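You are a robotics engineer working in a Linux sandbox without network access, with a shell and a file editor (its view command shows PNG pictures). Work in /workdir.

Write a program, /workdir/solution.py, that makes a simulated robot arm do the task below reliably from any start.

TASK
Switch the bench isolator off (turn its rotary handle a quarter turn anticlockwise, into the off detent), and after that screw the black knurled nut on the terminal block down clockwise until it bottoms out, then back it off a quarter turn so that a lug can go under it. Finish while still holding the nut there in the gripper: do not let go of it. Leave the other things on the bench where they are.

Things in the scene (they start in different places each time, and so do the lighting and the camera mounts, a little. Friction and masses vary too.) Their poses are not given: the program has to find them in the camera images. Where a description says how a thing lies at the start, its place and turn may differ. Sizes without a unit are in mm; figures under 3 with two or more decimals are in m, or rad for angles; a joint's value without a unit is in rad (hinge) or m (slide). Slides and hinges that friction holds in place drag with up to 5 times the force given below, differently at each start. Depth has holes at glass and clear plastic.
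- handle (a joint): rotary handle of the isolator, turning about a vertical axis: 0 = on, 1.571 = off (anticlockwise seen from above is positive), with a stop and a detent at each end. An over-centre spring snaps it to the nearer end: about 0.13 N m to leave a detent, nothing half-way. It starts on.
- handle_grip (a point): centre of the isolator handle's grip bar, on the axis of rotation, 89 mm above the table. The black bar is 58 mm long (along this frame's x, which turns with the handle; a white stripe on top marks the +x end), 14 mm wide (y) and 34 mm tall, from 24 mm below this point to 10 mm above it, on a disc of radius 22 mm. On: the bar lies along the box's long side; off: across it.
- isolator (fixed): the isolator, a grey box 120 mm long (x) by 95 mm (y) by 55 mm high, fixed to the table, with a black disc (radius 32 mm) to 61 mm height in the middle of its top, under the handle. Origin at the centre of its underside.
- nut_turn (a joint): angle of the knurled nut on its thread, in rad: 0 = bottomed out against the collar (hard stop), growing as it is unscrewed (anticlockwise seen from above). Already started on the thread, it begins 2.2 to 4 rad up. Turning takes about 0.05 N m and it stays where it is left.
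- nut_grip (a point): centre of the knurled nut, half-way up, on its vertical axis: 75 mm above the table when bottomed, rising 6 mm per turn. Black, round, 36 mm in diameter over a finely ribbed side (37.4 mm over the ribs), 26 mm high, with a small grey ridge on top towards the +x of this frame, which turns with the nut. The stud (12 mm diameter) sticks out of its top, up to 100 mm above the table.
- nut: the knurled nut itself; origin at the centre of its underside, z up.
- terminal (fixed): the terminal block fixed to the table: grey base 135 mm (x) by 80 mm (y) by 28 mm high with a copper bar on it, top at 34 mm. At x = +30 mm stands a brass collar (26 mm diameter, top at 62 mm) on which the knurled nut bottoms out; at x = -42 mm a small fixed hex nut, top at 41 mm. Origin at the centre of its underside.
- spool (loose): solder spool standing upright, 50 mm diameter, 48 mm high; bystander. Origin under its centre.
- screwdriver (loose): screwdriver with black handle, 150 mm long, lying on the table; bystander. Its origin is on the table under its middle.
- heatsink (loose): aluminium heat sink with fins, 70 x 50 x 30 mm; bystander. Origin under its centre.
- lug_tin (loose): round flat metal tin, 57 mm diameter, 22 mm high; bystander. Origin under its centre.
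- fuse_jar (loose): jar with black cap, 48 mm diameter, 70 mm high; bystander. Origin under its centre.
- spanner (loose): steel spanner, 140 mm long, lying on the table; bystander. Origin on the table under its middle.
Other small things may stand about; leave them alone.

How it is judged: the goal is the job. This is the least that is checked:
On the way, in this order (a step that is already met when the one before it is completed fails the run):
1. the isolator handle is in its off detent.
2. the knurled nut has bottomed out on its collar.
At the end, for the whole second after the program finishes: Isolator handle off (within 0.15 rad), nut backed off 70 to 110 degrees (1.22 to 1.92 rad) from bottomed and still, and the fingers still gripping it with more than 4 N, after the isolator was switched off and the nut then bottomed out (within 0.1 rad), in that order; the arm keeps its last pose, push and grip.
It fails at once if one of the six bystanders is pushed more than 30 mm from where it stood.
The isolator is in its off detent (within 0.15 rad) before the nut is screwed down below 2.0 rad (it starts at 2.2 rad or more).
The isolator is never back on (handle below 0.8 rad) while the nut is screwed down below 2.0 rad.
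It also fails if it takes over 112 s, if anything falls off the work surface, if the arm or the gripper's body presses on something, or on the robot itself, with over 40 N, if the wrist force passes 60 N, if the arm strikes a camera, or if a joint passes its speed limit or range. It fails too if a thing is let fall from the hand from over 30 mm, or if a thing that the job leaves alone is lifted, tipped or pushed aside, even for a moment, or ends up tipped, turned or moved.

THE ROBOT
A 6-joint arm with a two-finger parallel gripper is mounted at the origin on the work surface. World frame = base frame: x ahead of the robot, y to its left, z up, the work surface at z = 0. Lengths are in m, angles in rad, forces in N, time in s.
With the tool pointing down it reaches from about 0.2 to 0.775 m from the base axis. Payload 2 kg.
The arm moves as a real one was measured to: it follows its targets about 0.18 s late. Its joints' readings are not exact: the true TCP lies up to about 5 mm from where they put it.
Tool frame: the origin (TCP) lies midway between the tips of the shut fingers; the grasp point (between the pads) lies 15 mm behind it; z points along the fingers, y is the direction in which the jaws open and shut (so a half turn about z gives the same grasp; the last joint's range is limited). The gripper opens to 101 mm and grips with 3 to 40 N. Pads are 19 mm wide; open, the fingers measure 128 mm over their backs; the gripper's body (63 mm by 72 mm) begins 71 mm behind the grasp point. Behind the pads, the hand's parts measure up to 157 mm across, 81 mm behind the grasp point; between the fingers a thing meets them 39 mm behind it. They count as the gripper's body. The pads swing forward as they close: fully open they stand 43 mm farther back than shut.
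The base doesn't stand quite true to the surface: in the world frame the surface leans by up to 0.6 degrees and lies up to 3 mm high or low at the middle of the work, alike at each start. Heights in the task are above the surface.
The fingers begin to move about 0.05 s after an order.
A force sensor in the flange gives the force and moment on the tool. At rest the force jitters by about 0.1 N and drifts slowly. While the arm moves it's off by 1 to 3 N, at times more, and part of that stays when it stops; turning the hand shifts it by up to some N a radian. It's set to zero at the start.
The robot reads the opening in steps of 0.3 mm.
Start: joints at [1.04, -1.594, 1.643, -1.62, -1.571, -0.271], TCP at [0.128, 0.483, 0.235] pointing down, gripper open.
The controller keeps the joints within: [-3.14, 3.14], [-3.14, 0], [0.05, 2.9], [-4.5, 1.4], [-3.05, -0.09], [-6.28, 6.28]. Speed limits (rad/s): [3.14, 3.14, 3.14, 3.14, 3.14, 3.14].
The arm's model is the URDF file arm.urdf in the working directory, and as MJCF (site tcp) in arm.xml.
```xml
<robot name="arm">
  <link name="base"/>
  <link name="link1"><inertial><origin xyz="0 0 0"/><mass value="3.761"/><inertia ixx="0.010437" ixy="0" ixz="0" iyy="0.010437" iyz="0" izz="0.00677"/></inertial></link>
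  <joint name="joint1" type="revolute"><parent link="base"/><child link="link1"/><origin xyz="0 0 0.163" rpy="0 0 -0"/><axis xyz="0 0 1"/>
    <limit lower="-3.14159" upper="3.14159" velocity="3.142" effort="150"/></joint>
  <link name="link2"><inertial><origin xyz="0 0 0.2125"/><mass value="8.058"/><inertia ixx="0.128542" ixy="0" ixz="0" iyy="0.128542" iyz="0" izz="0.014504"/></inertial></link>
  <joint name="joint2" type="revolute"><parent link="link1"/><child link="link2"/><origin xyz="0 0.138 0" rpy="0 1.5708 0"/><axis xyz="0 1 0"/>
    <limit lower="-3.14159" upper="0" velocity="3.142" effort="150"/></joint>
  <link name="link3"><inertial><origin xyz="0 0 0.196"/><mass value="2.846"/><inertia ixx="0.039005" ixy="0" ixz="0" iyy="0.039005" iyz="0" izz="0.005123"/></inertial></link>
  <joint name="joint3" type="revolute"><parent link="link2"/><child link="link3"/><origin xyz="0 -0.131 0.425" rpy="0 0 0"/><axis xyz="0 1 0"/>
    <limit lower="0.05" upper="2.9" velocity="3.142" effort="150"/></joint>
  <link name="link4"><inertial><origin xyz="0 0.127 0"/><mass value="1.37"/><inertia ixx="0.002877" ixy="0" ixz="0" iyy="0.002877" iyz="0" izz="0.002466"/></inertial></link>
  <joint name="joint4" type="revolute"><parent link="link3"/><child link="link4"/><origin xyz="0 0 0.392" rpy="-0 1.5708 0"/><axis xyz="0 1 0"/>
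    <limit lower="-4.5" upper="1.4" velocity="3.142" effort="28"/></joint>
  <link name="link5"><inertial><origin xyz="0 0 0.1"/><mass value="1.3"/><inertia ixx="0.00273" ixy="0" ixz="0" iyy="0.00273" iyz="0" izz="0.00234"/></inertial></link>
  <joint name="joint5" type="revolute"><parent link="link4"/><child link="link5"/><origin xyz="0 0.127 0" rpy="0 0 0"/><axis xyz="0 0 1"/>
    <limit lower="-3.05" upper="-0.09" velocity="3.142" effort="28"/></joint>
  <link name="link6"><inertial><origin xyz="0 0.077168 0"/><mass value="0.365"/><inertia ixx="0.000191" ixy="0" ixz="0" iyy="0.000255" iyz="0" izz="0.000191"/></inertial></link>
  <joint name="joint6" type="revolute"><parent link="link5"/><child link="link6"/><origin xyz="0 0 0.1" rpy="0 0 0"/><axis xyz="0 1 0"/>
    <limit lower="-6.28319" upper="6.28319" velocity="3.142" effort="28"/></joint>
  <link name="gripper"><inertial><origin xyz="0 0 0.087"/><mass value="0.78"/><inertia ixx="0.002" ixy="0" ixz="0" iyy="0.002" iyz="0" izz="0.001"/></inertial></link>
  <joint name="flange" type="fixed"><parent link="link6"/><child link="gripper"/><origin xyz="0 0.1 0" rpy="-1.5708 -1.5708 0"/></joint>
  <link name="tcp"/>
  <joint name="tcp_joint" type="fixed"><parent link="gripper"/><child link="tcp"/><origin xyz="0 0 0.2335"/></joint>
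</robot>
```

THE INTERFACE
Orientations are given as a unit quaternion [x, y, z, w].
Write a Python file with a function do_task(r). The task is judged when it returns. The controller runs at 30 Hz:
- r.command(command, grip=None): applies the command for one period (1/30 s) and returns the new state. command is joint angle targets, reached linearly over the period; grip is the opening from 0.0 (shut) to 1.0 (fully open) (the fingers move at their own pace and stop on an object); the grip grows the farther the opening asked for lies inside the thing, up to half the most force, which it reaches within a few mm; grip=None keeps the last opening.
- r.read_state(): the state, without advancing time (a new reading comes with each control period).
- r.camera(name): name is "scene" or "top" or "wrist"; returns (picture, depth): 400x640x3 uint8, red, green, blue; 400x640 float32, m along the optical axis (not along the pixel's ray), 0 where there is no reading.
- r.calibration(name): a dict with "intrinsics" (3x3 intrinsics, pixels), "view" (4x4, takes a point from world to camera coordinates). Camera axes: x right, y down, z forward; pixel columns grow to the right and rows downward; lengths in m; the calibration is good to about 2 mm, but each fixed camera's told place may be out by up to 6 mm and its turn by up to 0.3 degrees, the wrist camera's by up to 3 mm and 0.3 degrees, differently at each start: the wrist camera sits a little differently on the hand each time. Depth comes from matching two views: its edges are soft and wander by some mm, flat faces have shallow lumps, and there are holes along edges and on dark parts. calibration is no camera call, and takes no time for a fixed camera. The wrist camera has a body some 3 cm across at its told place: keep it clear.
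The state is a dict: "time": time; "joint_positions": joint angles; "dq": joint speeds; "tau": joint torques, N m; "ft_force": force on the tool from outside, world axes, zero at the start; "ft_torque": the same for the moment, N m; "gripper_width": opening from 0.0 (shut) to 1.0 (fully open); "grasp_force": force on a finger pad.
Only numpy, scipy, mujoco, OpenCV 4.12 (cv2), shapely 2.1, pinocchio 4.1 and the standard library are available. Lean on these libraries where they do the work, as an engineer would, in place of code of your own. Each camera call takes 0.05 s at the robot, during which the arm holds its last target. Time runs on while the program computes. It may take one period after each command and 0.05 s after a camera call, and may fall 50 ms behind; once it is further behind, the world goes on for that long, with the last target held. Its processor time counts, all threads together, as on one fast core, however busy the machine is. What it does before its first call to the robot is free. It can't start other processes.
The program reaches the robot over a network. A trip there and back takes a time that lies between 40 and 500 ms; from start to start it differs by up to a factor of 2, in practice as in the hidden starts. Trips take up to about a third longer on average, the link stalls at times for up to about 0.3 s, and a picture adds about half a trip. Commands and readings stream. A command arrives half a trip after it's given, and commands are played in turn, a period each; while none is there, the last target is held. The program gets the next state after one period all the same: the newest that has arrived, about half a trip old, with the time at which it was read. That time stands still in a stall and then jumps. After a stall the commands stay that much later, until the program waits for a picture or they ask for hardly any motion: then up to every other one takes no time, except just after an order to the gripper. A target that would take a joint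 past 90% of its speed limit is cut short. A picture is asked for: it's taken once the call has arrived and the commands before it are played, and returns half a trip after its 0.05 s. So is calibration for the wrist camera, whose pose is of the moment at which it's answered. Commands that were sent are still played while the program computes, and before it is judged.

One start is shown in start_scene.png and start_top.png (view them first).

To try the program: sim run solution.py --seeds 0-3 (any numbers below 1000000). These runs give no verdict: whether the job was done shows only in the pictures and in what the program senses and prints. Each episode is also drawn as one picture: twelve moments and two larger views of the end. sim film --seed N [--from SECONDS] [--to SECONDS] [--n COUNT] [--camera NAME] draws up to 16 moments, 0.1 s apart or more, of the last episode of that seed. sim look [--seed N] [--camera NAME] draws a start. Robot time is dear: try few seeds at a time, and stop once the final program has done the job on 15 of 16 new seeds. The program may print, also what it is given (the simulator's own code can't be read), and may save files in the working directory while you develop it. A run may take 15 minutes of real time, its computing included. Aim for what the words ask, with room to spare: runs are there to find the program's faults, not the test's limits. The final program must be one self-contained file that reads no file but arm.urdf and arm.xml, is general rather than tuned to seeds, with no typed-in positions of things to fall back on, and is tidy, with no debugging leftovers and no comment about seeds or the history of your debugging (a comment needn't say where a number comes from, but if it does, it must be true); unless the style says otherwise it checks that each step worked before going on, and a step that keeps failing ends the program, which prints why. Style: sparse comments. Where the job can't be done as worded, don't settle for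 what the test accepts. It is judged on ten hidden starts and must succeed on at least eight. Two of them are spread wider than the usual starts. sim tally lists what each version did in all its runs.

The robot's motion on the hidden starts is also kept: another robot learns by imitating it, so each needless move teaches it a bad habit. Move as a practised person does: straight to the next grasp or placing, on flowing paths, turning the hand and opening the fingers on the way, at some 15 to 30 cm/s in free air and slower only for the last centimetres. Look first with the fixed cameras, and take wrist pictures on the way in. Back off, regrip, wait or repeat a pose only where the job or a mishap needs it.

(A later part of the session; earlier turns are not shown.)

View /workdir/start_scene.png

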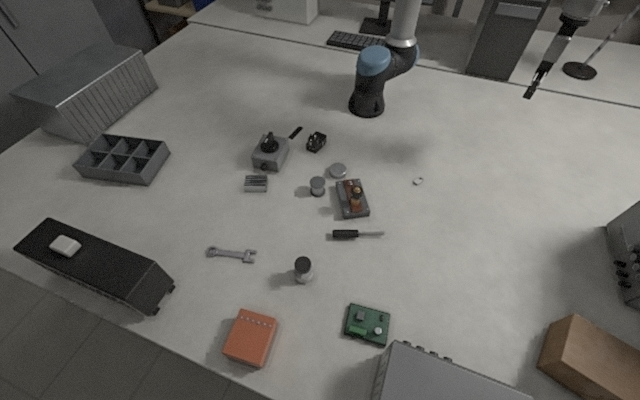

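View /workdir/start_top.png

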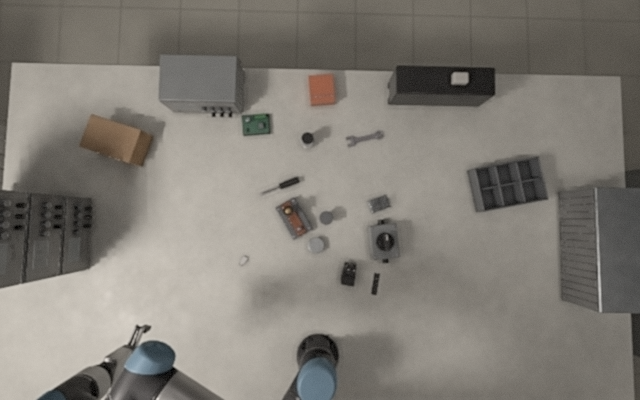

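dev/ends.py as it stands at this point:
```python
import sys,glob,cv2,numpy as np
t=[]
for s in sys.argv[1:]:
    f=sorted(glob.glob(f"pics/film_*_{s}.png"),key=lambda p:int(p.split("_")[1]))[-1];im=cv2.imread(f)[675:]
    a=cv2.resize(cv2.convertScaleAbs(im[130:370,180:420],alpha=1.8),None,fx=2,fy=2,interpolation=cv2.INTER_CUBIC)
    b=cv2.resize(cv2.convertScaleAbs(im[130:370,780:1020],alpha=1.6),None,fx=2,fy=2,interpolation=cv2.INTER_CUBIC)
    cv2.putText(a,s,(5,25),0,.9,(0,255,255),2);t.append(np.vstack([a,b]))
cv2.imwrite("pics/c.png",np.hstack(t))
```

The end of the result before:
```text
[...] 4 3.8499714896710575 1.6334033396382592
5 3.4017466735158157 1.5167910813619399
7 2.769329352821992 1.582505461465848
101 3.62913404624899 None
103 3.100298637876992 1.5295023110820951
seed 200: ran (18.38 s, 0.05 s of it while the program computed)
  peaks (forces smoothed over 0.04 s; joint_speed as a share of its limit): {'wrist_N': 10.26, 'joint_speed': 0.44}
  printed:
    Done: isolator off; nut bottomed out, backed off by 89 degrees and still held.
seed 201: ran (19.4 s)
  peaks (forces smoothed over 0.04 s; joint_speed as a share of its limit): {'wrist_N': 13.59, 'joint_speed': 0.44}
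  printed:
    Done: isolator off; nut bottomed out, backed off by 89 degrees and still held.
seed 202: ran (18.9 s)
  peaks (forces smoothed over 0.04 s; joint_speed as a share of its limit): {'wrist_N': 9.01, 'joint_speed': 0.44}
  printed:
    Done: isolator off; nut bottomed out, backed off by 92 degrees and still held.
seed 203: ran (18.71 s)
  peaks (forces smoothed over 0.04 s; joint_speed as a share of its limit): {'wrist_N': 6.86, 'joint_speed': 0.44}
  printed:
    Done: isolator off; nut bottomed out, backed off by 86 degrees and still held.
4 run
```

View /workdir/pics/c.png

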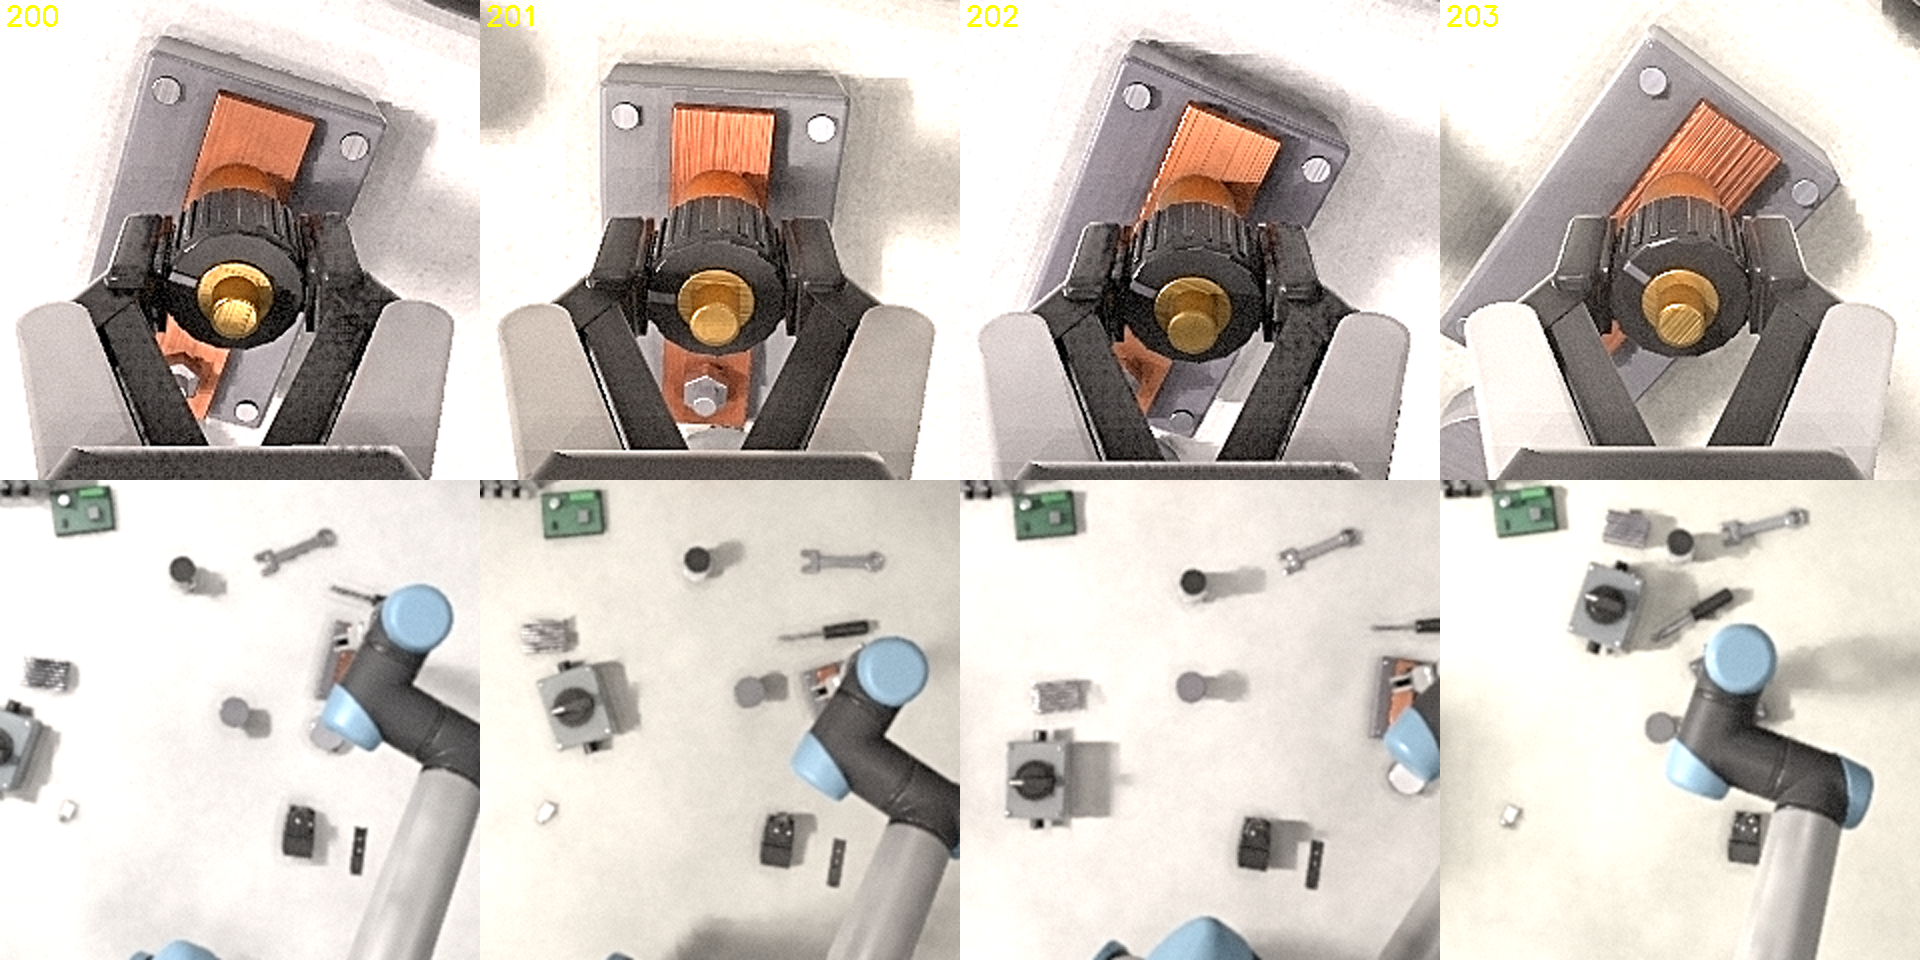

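```bash
cd /workdir; cat > dev/ends.py <<'E'
import sys,glob,cv2,numpy as np
t=[]
for s in sys.argv[1:]:
    f=sorted(glob.glob(f"pics/film_*_{s}.png"),key=lambda p:int(p.split("_")[1]))[-1];im=cv2.imread(f)[675:]
    a=cv2.resize(cv2.convertScaleAbs(im[130:370,200:400],alpha=1.8),(333,400),interpolation=cv2.INTER_CUBIC)
    b=cv2.resize(cv2.convertScaleAbs(im[140:340,740:1060],alpha=1.6),(640,400),interpolation=cv2.INTER_CUBIC)
    cv2.putText(a,s,(5,25),0,.9,(0,0,255),2);t.append(np.hstack([a,b]))
if len(t)%2:t.append(t[0]*0)
cv2.imwrite("pics/c.png",np.vstack([np.hstack(t[i:i+2]) for i in range(0,len(t),2)]))
E
sim run solution.py --seeds 204-207 | grep -v drawn; python dev/ends.py 200 204 205 206 207
```

View /workdir/pics/c.png

```text
seed 204: ran (18.83 s)
  peaks (forces smoothed over 0.04 s; joint_speed as a share of its limit): {'wrist_N': 19.55, 'joint_speed': 0.44}
  printed:
    Done: isolator off; nut bottomed out, backed off by 88 degrees and still held.
seed 205: ran (19.17 s)
  peaks (forces smoothed over 0.04 s; joint_speed as a share of its limit): {'wrist_N': 11.73, 'joint_speed': 0.44}
  printed:
    Done: isolator off; nut bottomed out, backed off by 91 degrees and still held.
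seed 206: ran (20.23 s)
  peaks (forces smoothed over 0.04 s; joint_speed as a share of its limit): {'wrist_N': 10.39, 'joint_speed': 0.44}
  printed:
    Done: isolator off; nut bottomed out, backed off by 88 degrees and still held.
seed 207: ran (18.36 s)
  peaks (forces smoothed over 0.04 s; joint_speed as a share of its limit): {'wrist_N': 12.85, 'joint_speed': 0.44}
  printed:
    Done: isolator off; nut bottomed out, backed off by 90 degrees and still held.
4 run
```

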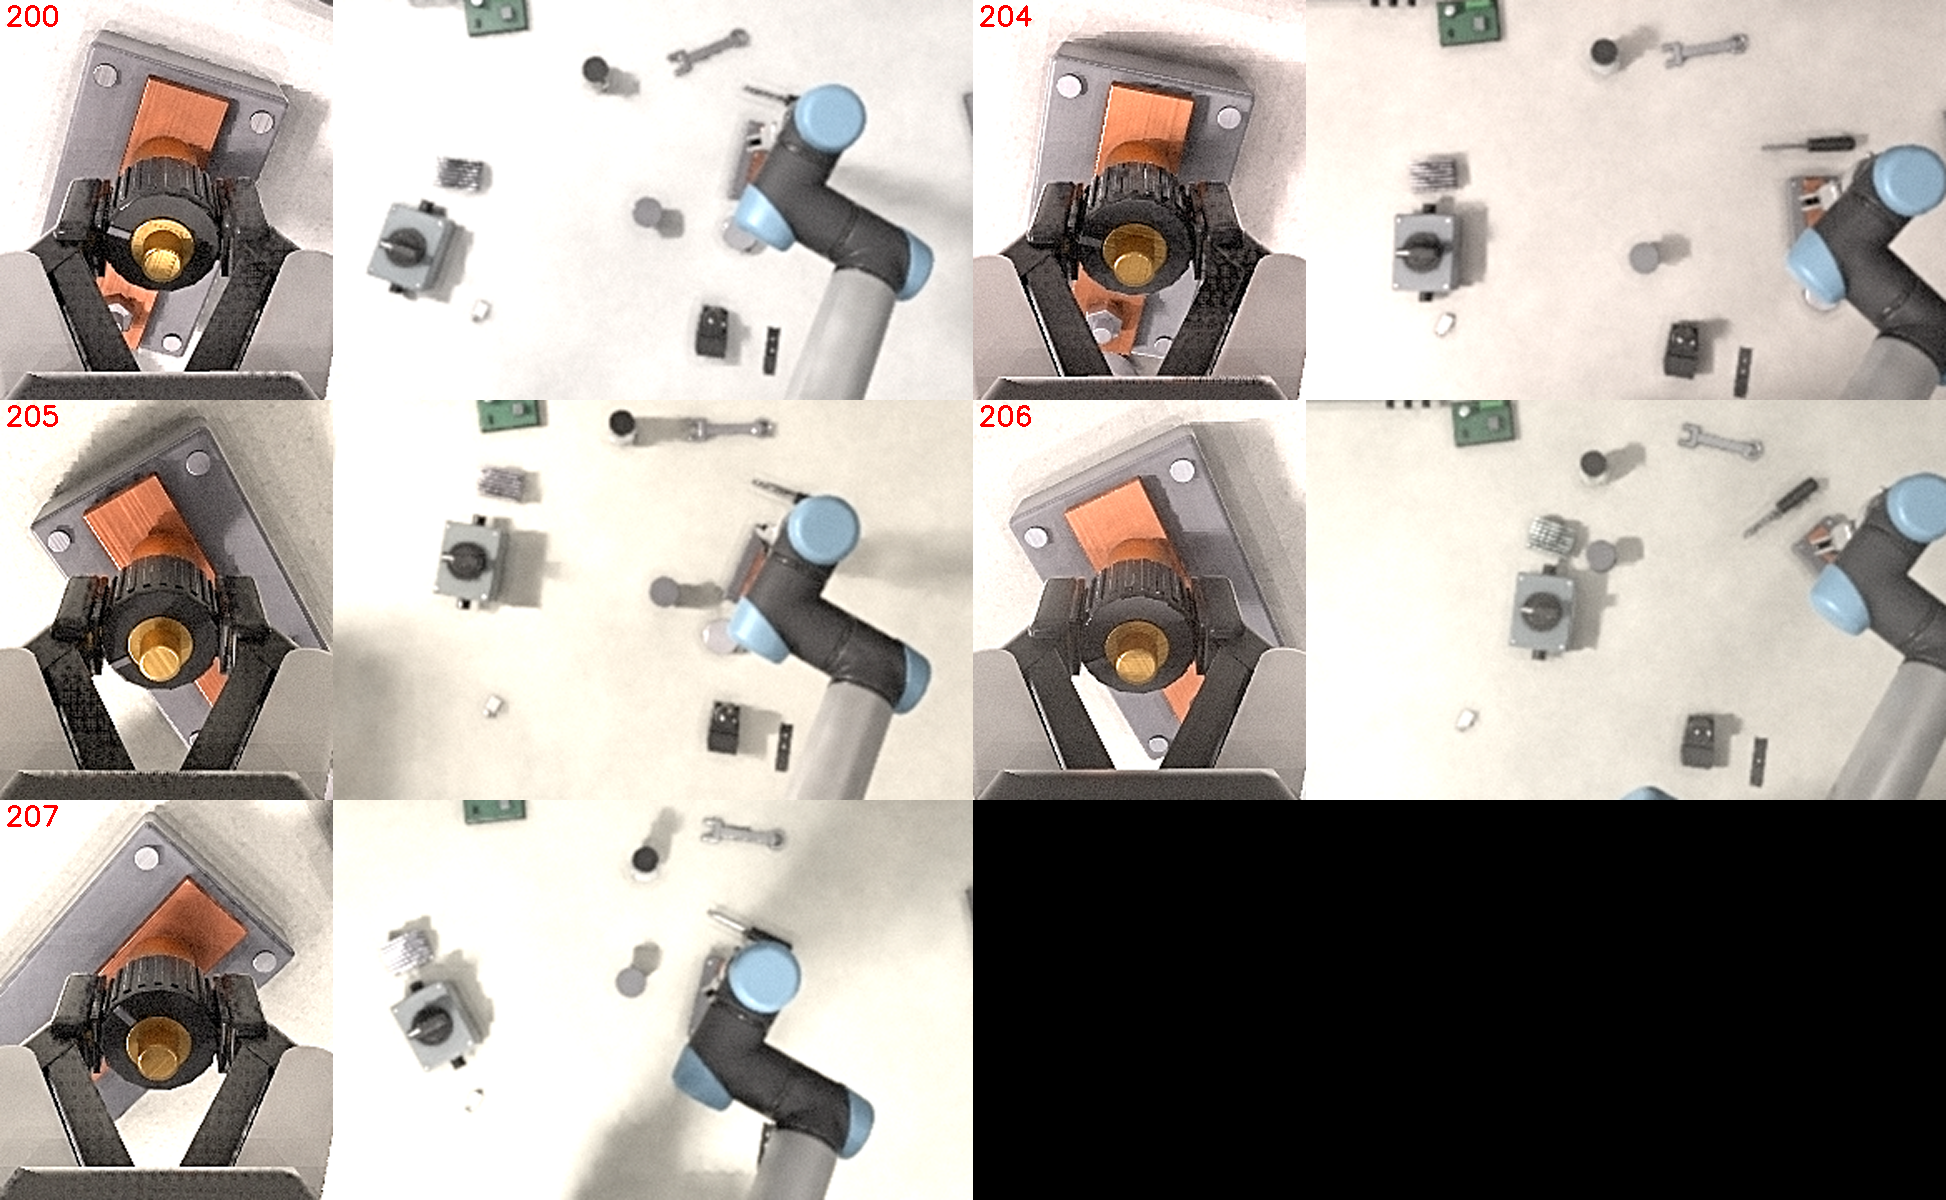

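```bash
cd /workdir; sim run solution.py --seeds 208-211 | grep -v drawn | tee dev/o1.txt; if [ $(grep -c Done dev/o1.txt) = 4 ]; then sim run solution.py --seeds 212-215 | grep -v drawn; python dev/ends.py 208 209 210 211 212 213 214 215; fi
```

View /workdir/pics/c.png

```text
seed 208: ran (19.22 s, 0.05 s of it while the program computed)
  peaks (forces smoothed over 0.04 s; joint_speed as a share of its limit): {'wrist_N': 10.19, 'joint_speed': 0.44}
  printed:
    Done: isolator off; nut bottomed out, backed off by 90 degrees and still held.
seed 209: ran (20.07 s, 0.05 s of it while the program computed)
  peaks (forces smoothed over 0.04 s; joint_speed as a share of its limit): {'wrist_N': 9.42, 'joint_speed': 0.44}
  printed:
    Done: isolator off; nut bottomed out, backed off by 86 degrees and still held.
seed 210: ran (21.77 s)
  peaks (forces smoothed over 0.04 s; joint_speed as a share of its limit): {'wrist_N': 9.18, 'joint_speed': 0.44}
  printed:
    Done: isolator off; nut bottomed out, backed off by 88 degrees and still held.
seed 211: ran (19.08 s, 0.05 s of it while the program computed)
  peaks (forces smoothed over 0.04 s; joint_speed as a share of its limit): {'wrist_N': 10.91, 'joint_speed': 0.44}
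  printed:
    Done: isolator off; nut bottomed out, backed off by 90 degrees and still held.
4 run
seed 212: ran (22.24 s)
  peaks (forces smoothed over 0.04 s; joint_speed as a share of its limit): {'wrist_N': 14.19, 'joint_speed': 0.44}
  printed:
    Done: isolator off; nut bottomed out, backed off by 89 degrees and still held.
seed 213: ran (20.69 s)
  peaks (forces smoothed over 0.04 s; joint_speed as a share of its limit): {'wrist_N': 11.66, 'joint_speed': 0.44}
  printed:
    Done: isolator off; nut bottomed out, backed off by 88 degrees and still held.
seed 214: ran (18.63 s)
  peaks (forces smoothed over 0.04 s; joint_speed as a share of its limit): {'wrist_N': 25.42, 'joint_speed': 0.44}
  printed:
    Done: isolator off; nut bottomed out, backed off by a quarter turn of the hand (its ridge could not be read) and still held.
seed 215: ran (18.72 s)
  peaks (forces smoothed over 0.04 s; joint_speed as a share of its limit): {'wrist_N': 13.83, 'joint_speed': 0.44}
  printed:
    Done: isolator off; nut bottomed out, backed off by 88 degrees and still held.
4 run
```

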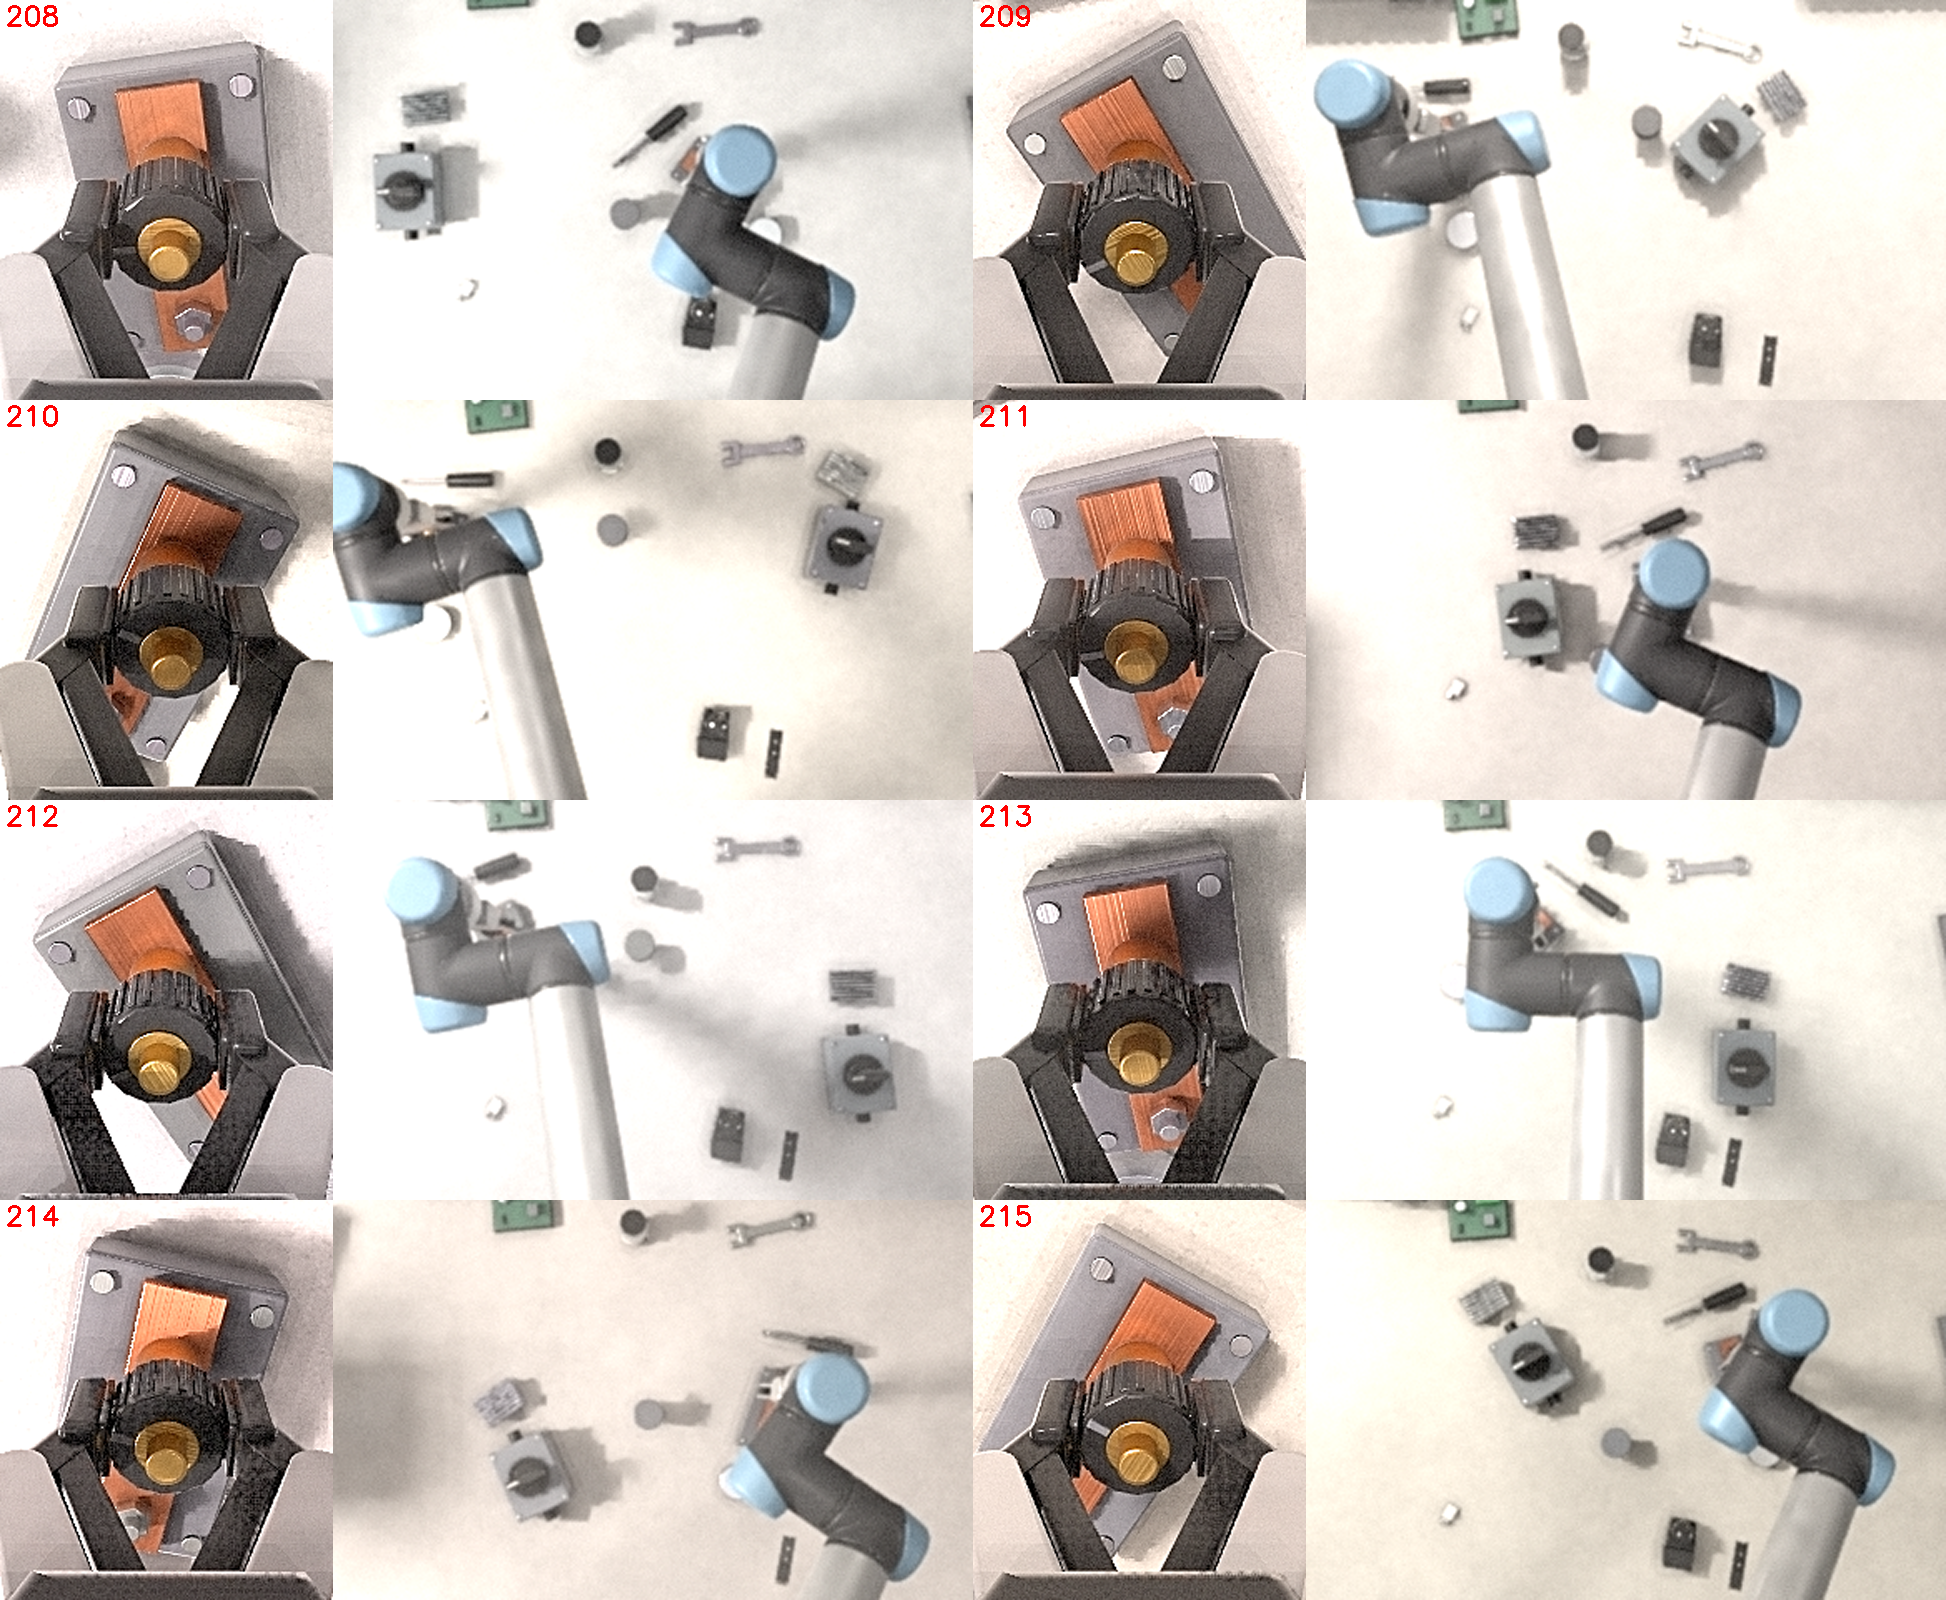

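```bash
cd /workdir; sim film --seed 214 --from 3 --to 18.5 --n 16 --camera wrist; python - <<'E'
import cv2,glob
im=cv2.imread(sorted(glob.glob("pics/film_*_214.png"))[-1])[675:]
cv2.imwrite("pics/a.png",cv2.resize(cv2.convertScaleAbs(im[150:340,215:385],alpha=2.8),None,fx=4,fy=4,interpolation=cv2.INTER_CUBIC))
E
cp $(ls -t pics/part_*214.png | head -1) pics/b.png; rm -f logged.py faulty.py blind.py; sim tally | tail -20; grep -n "print\|seed" solution.py
```

View /workdir/pics/a.png

View /workdir/pics/b.png

```text
picture: /workdir/pics/part_1_214.png
version 1, dev/grab.py: 6 runs, on seeds 0-5; peak wrist force 0 N, highest fall 0 mm, largest shift of a thing to be left alone 0 mm
version 2, dev/hover.py: 3 runs, on seeds 0-2; peak wrist force 1 N, highest fall 0 mm, largest shift of a thing to be left alone 0 mm
version 3, logged.py: 2 runs, on seeds 0-1; peak wrist force 25 N, highest fall 0 mm, largest shift of a thing to be left alone 0 mm
version 4, logged.py: 4 runs, on seeds 2-5; peak wrist force 13 N, highest fall 0 mm, largest shift of a thing to be left alone 0 mm
version 5, faulty.py: 1 runs, on seeds 6; peak wrist force 12 N, highest fall 0 mm, largest shift of a thing to be left alone 0 mm
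version 6, blind.py: 1 runs, on seeds 7; peak wrist force 9 N, highest fall 0 mm, largest shift of a thing to be left alone 0 mm
version 7, solution.py: 4 runs, on seeds 100-103; peak wrist force 12 N, highest fall 0 mm, largest shift of a thing to be left alone 0 mm
version 8, logged.py: 2 runs, on seeds 101,103; peak wrist force 11 N, highest fall 0 mm, largest shift of a thing to be left alone 0 mm
version 9, solution.py as it stands: 16 runs, on seeds 200-215; peak wrist force 25 N, highest fall 0 mm, largest shift of a thing to be left alone 0 mm
459:        print(f"Done: isolator off; nut bottomed out, backed off by {amount} and still held.")
461:        print(f"Stopped: {reason}.")
```

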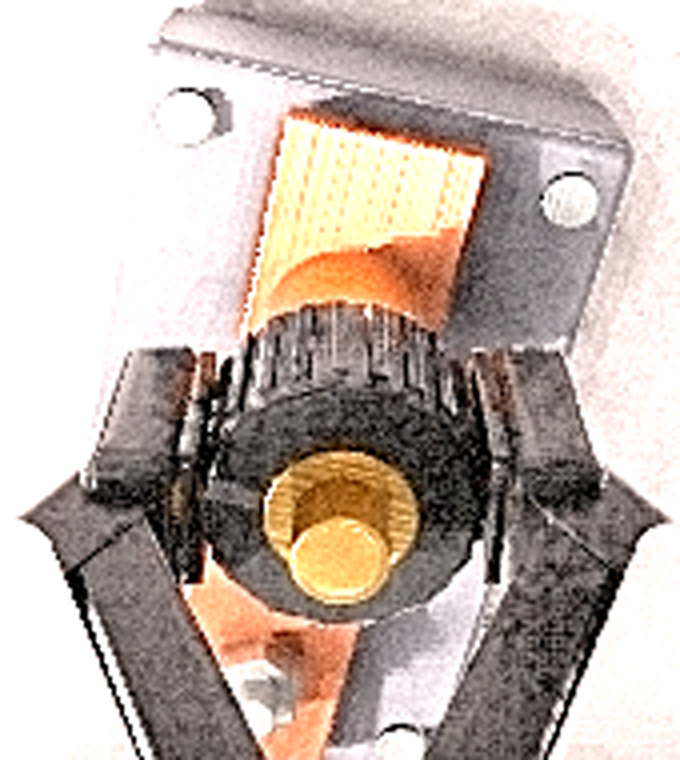

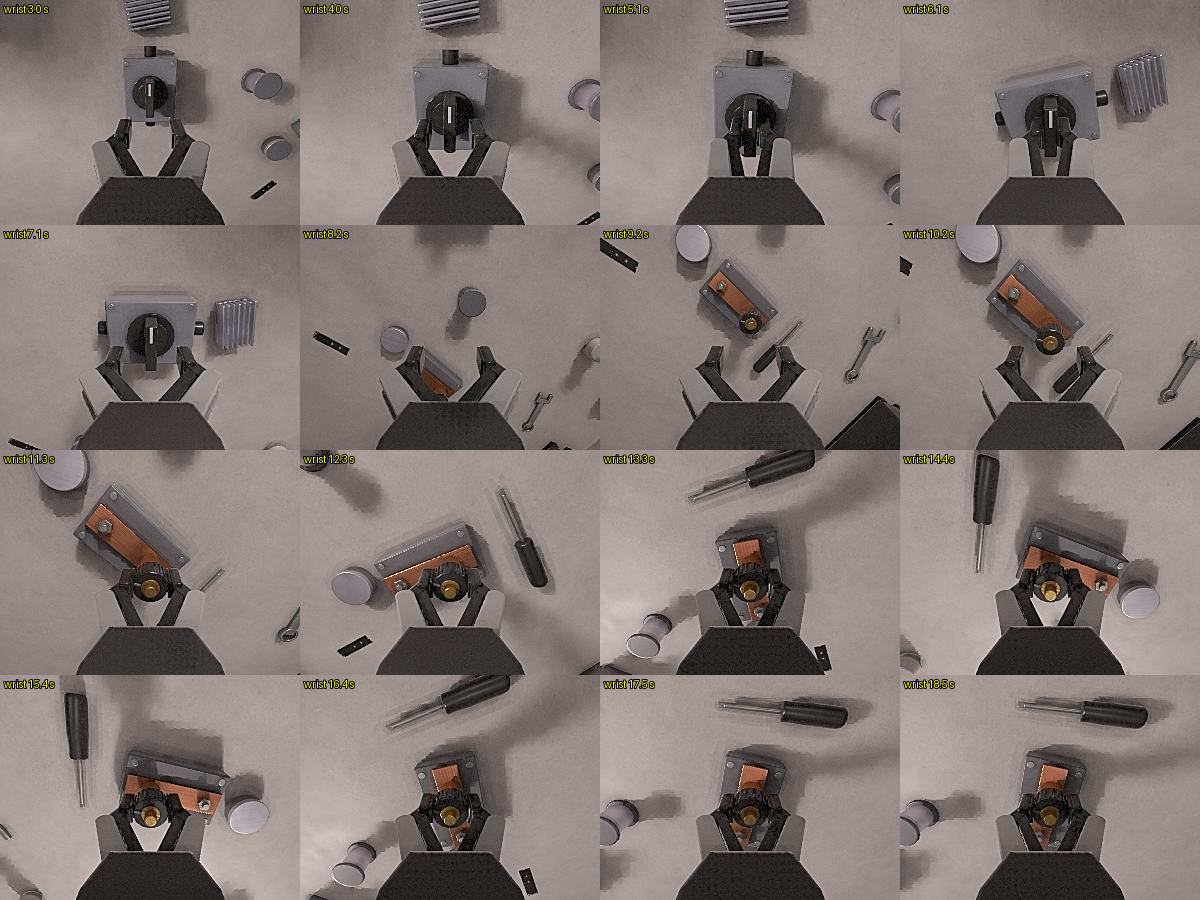

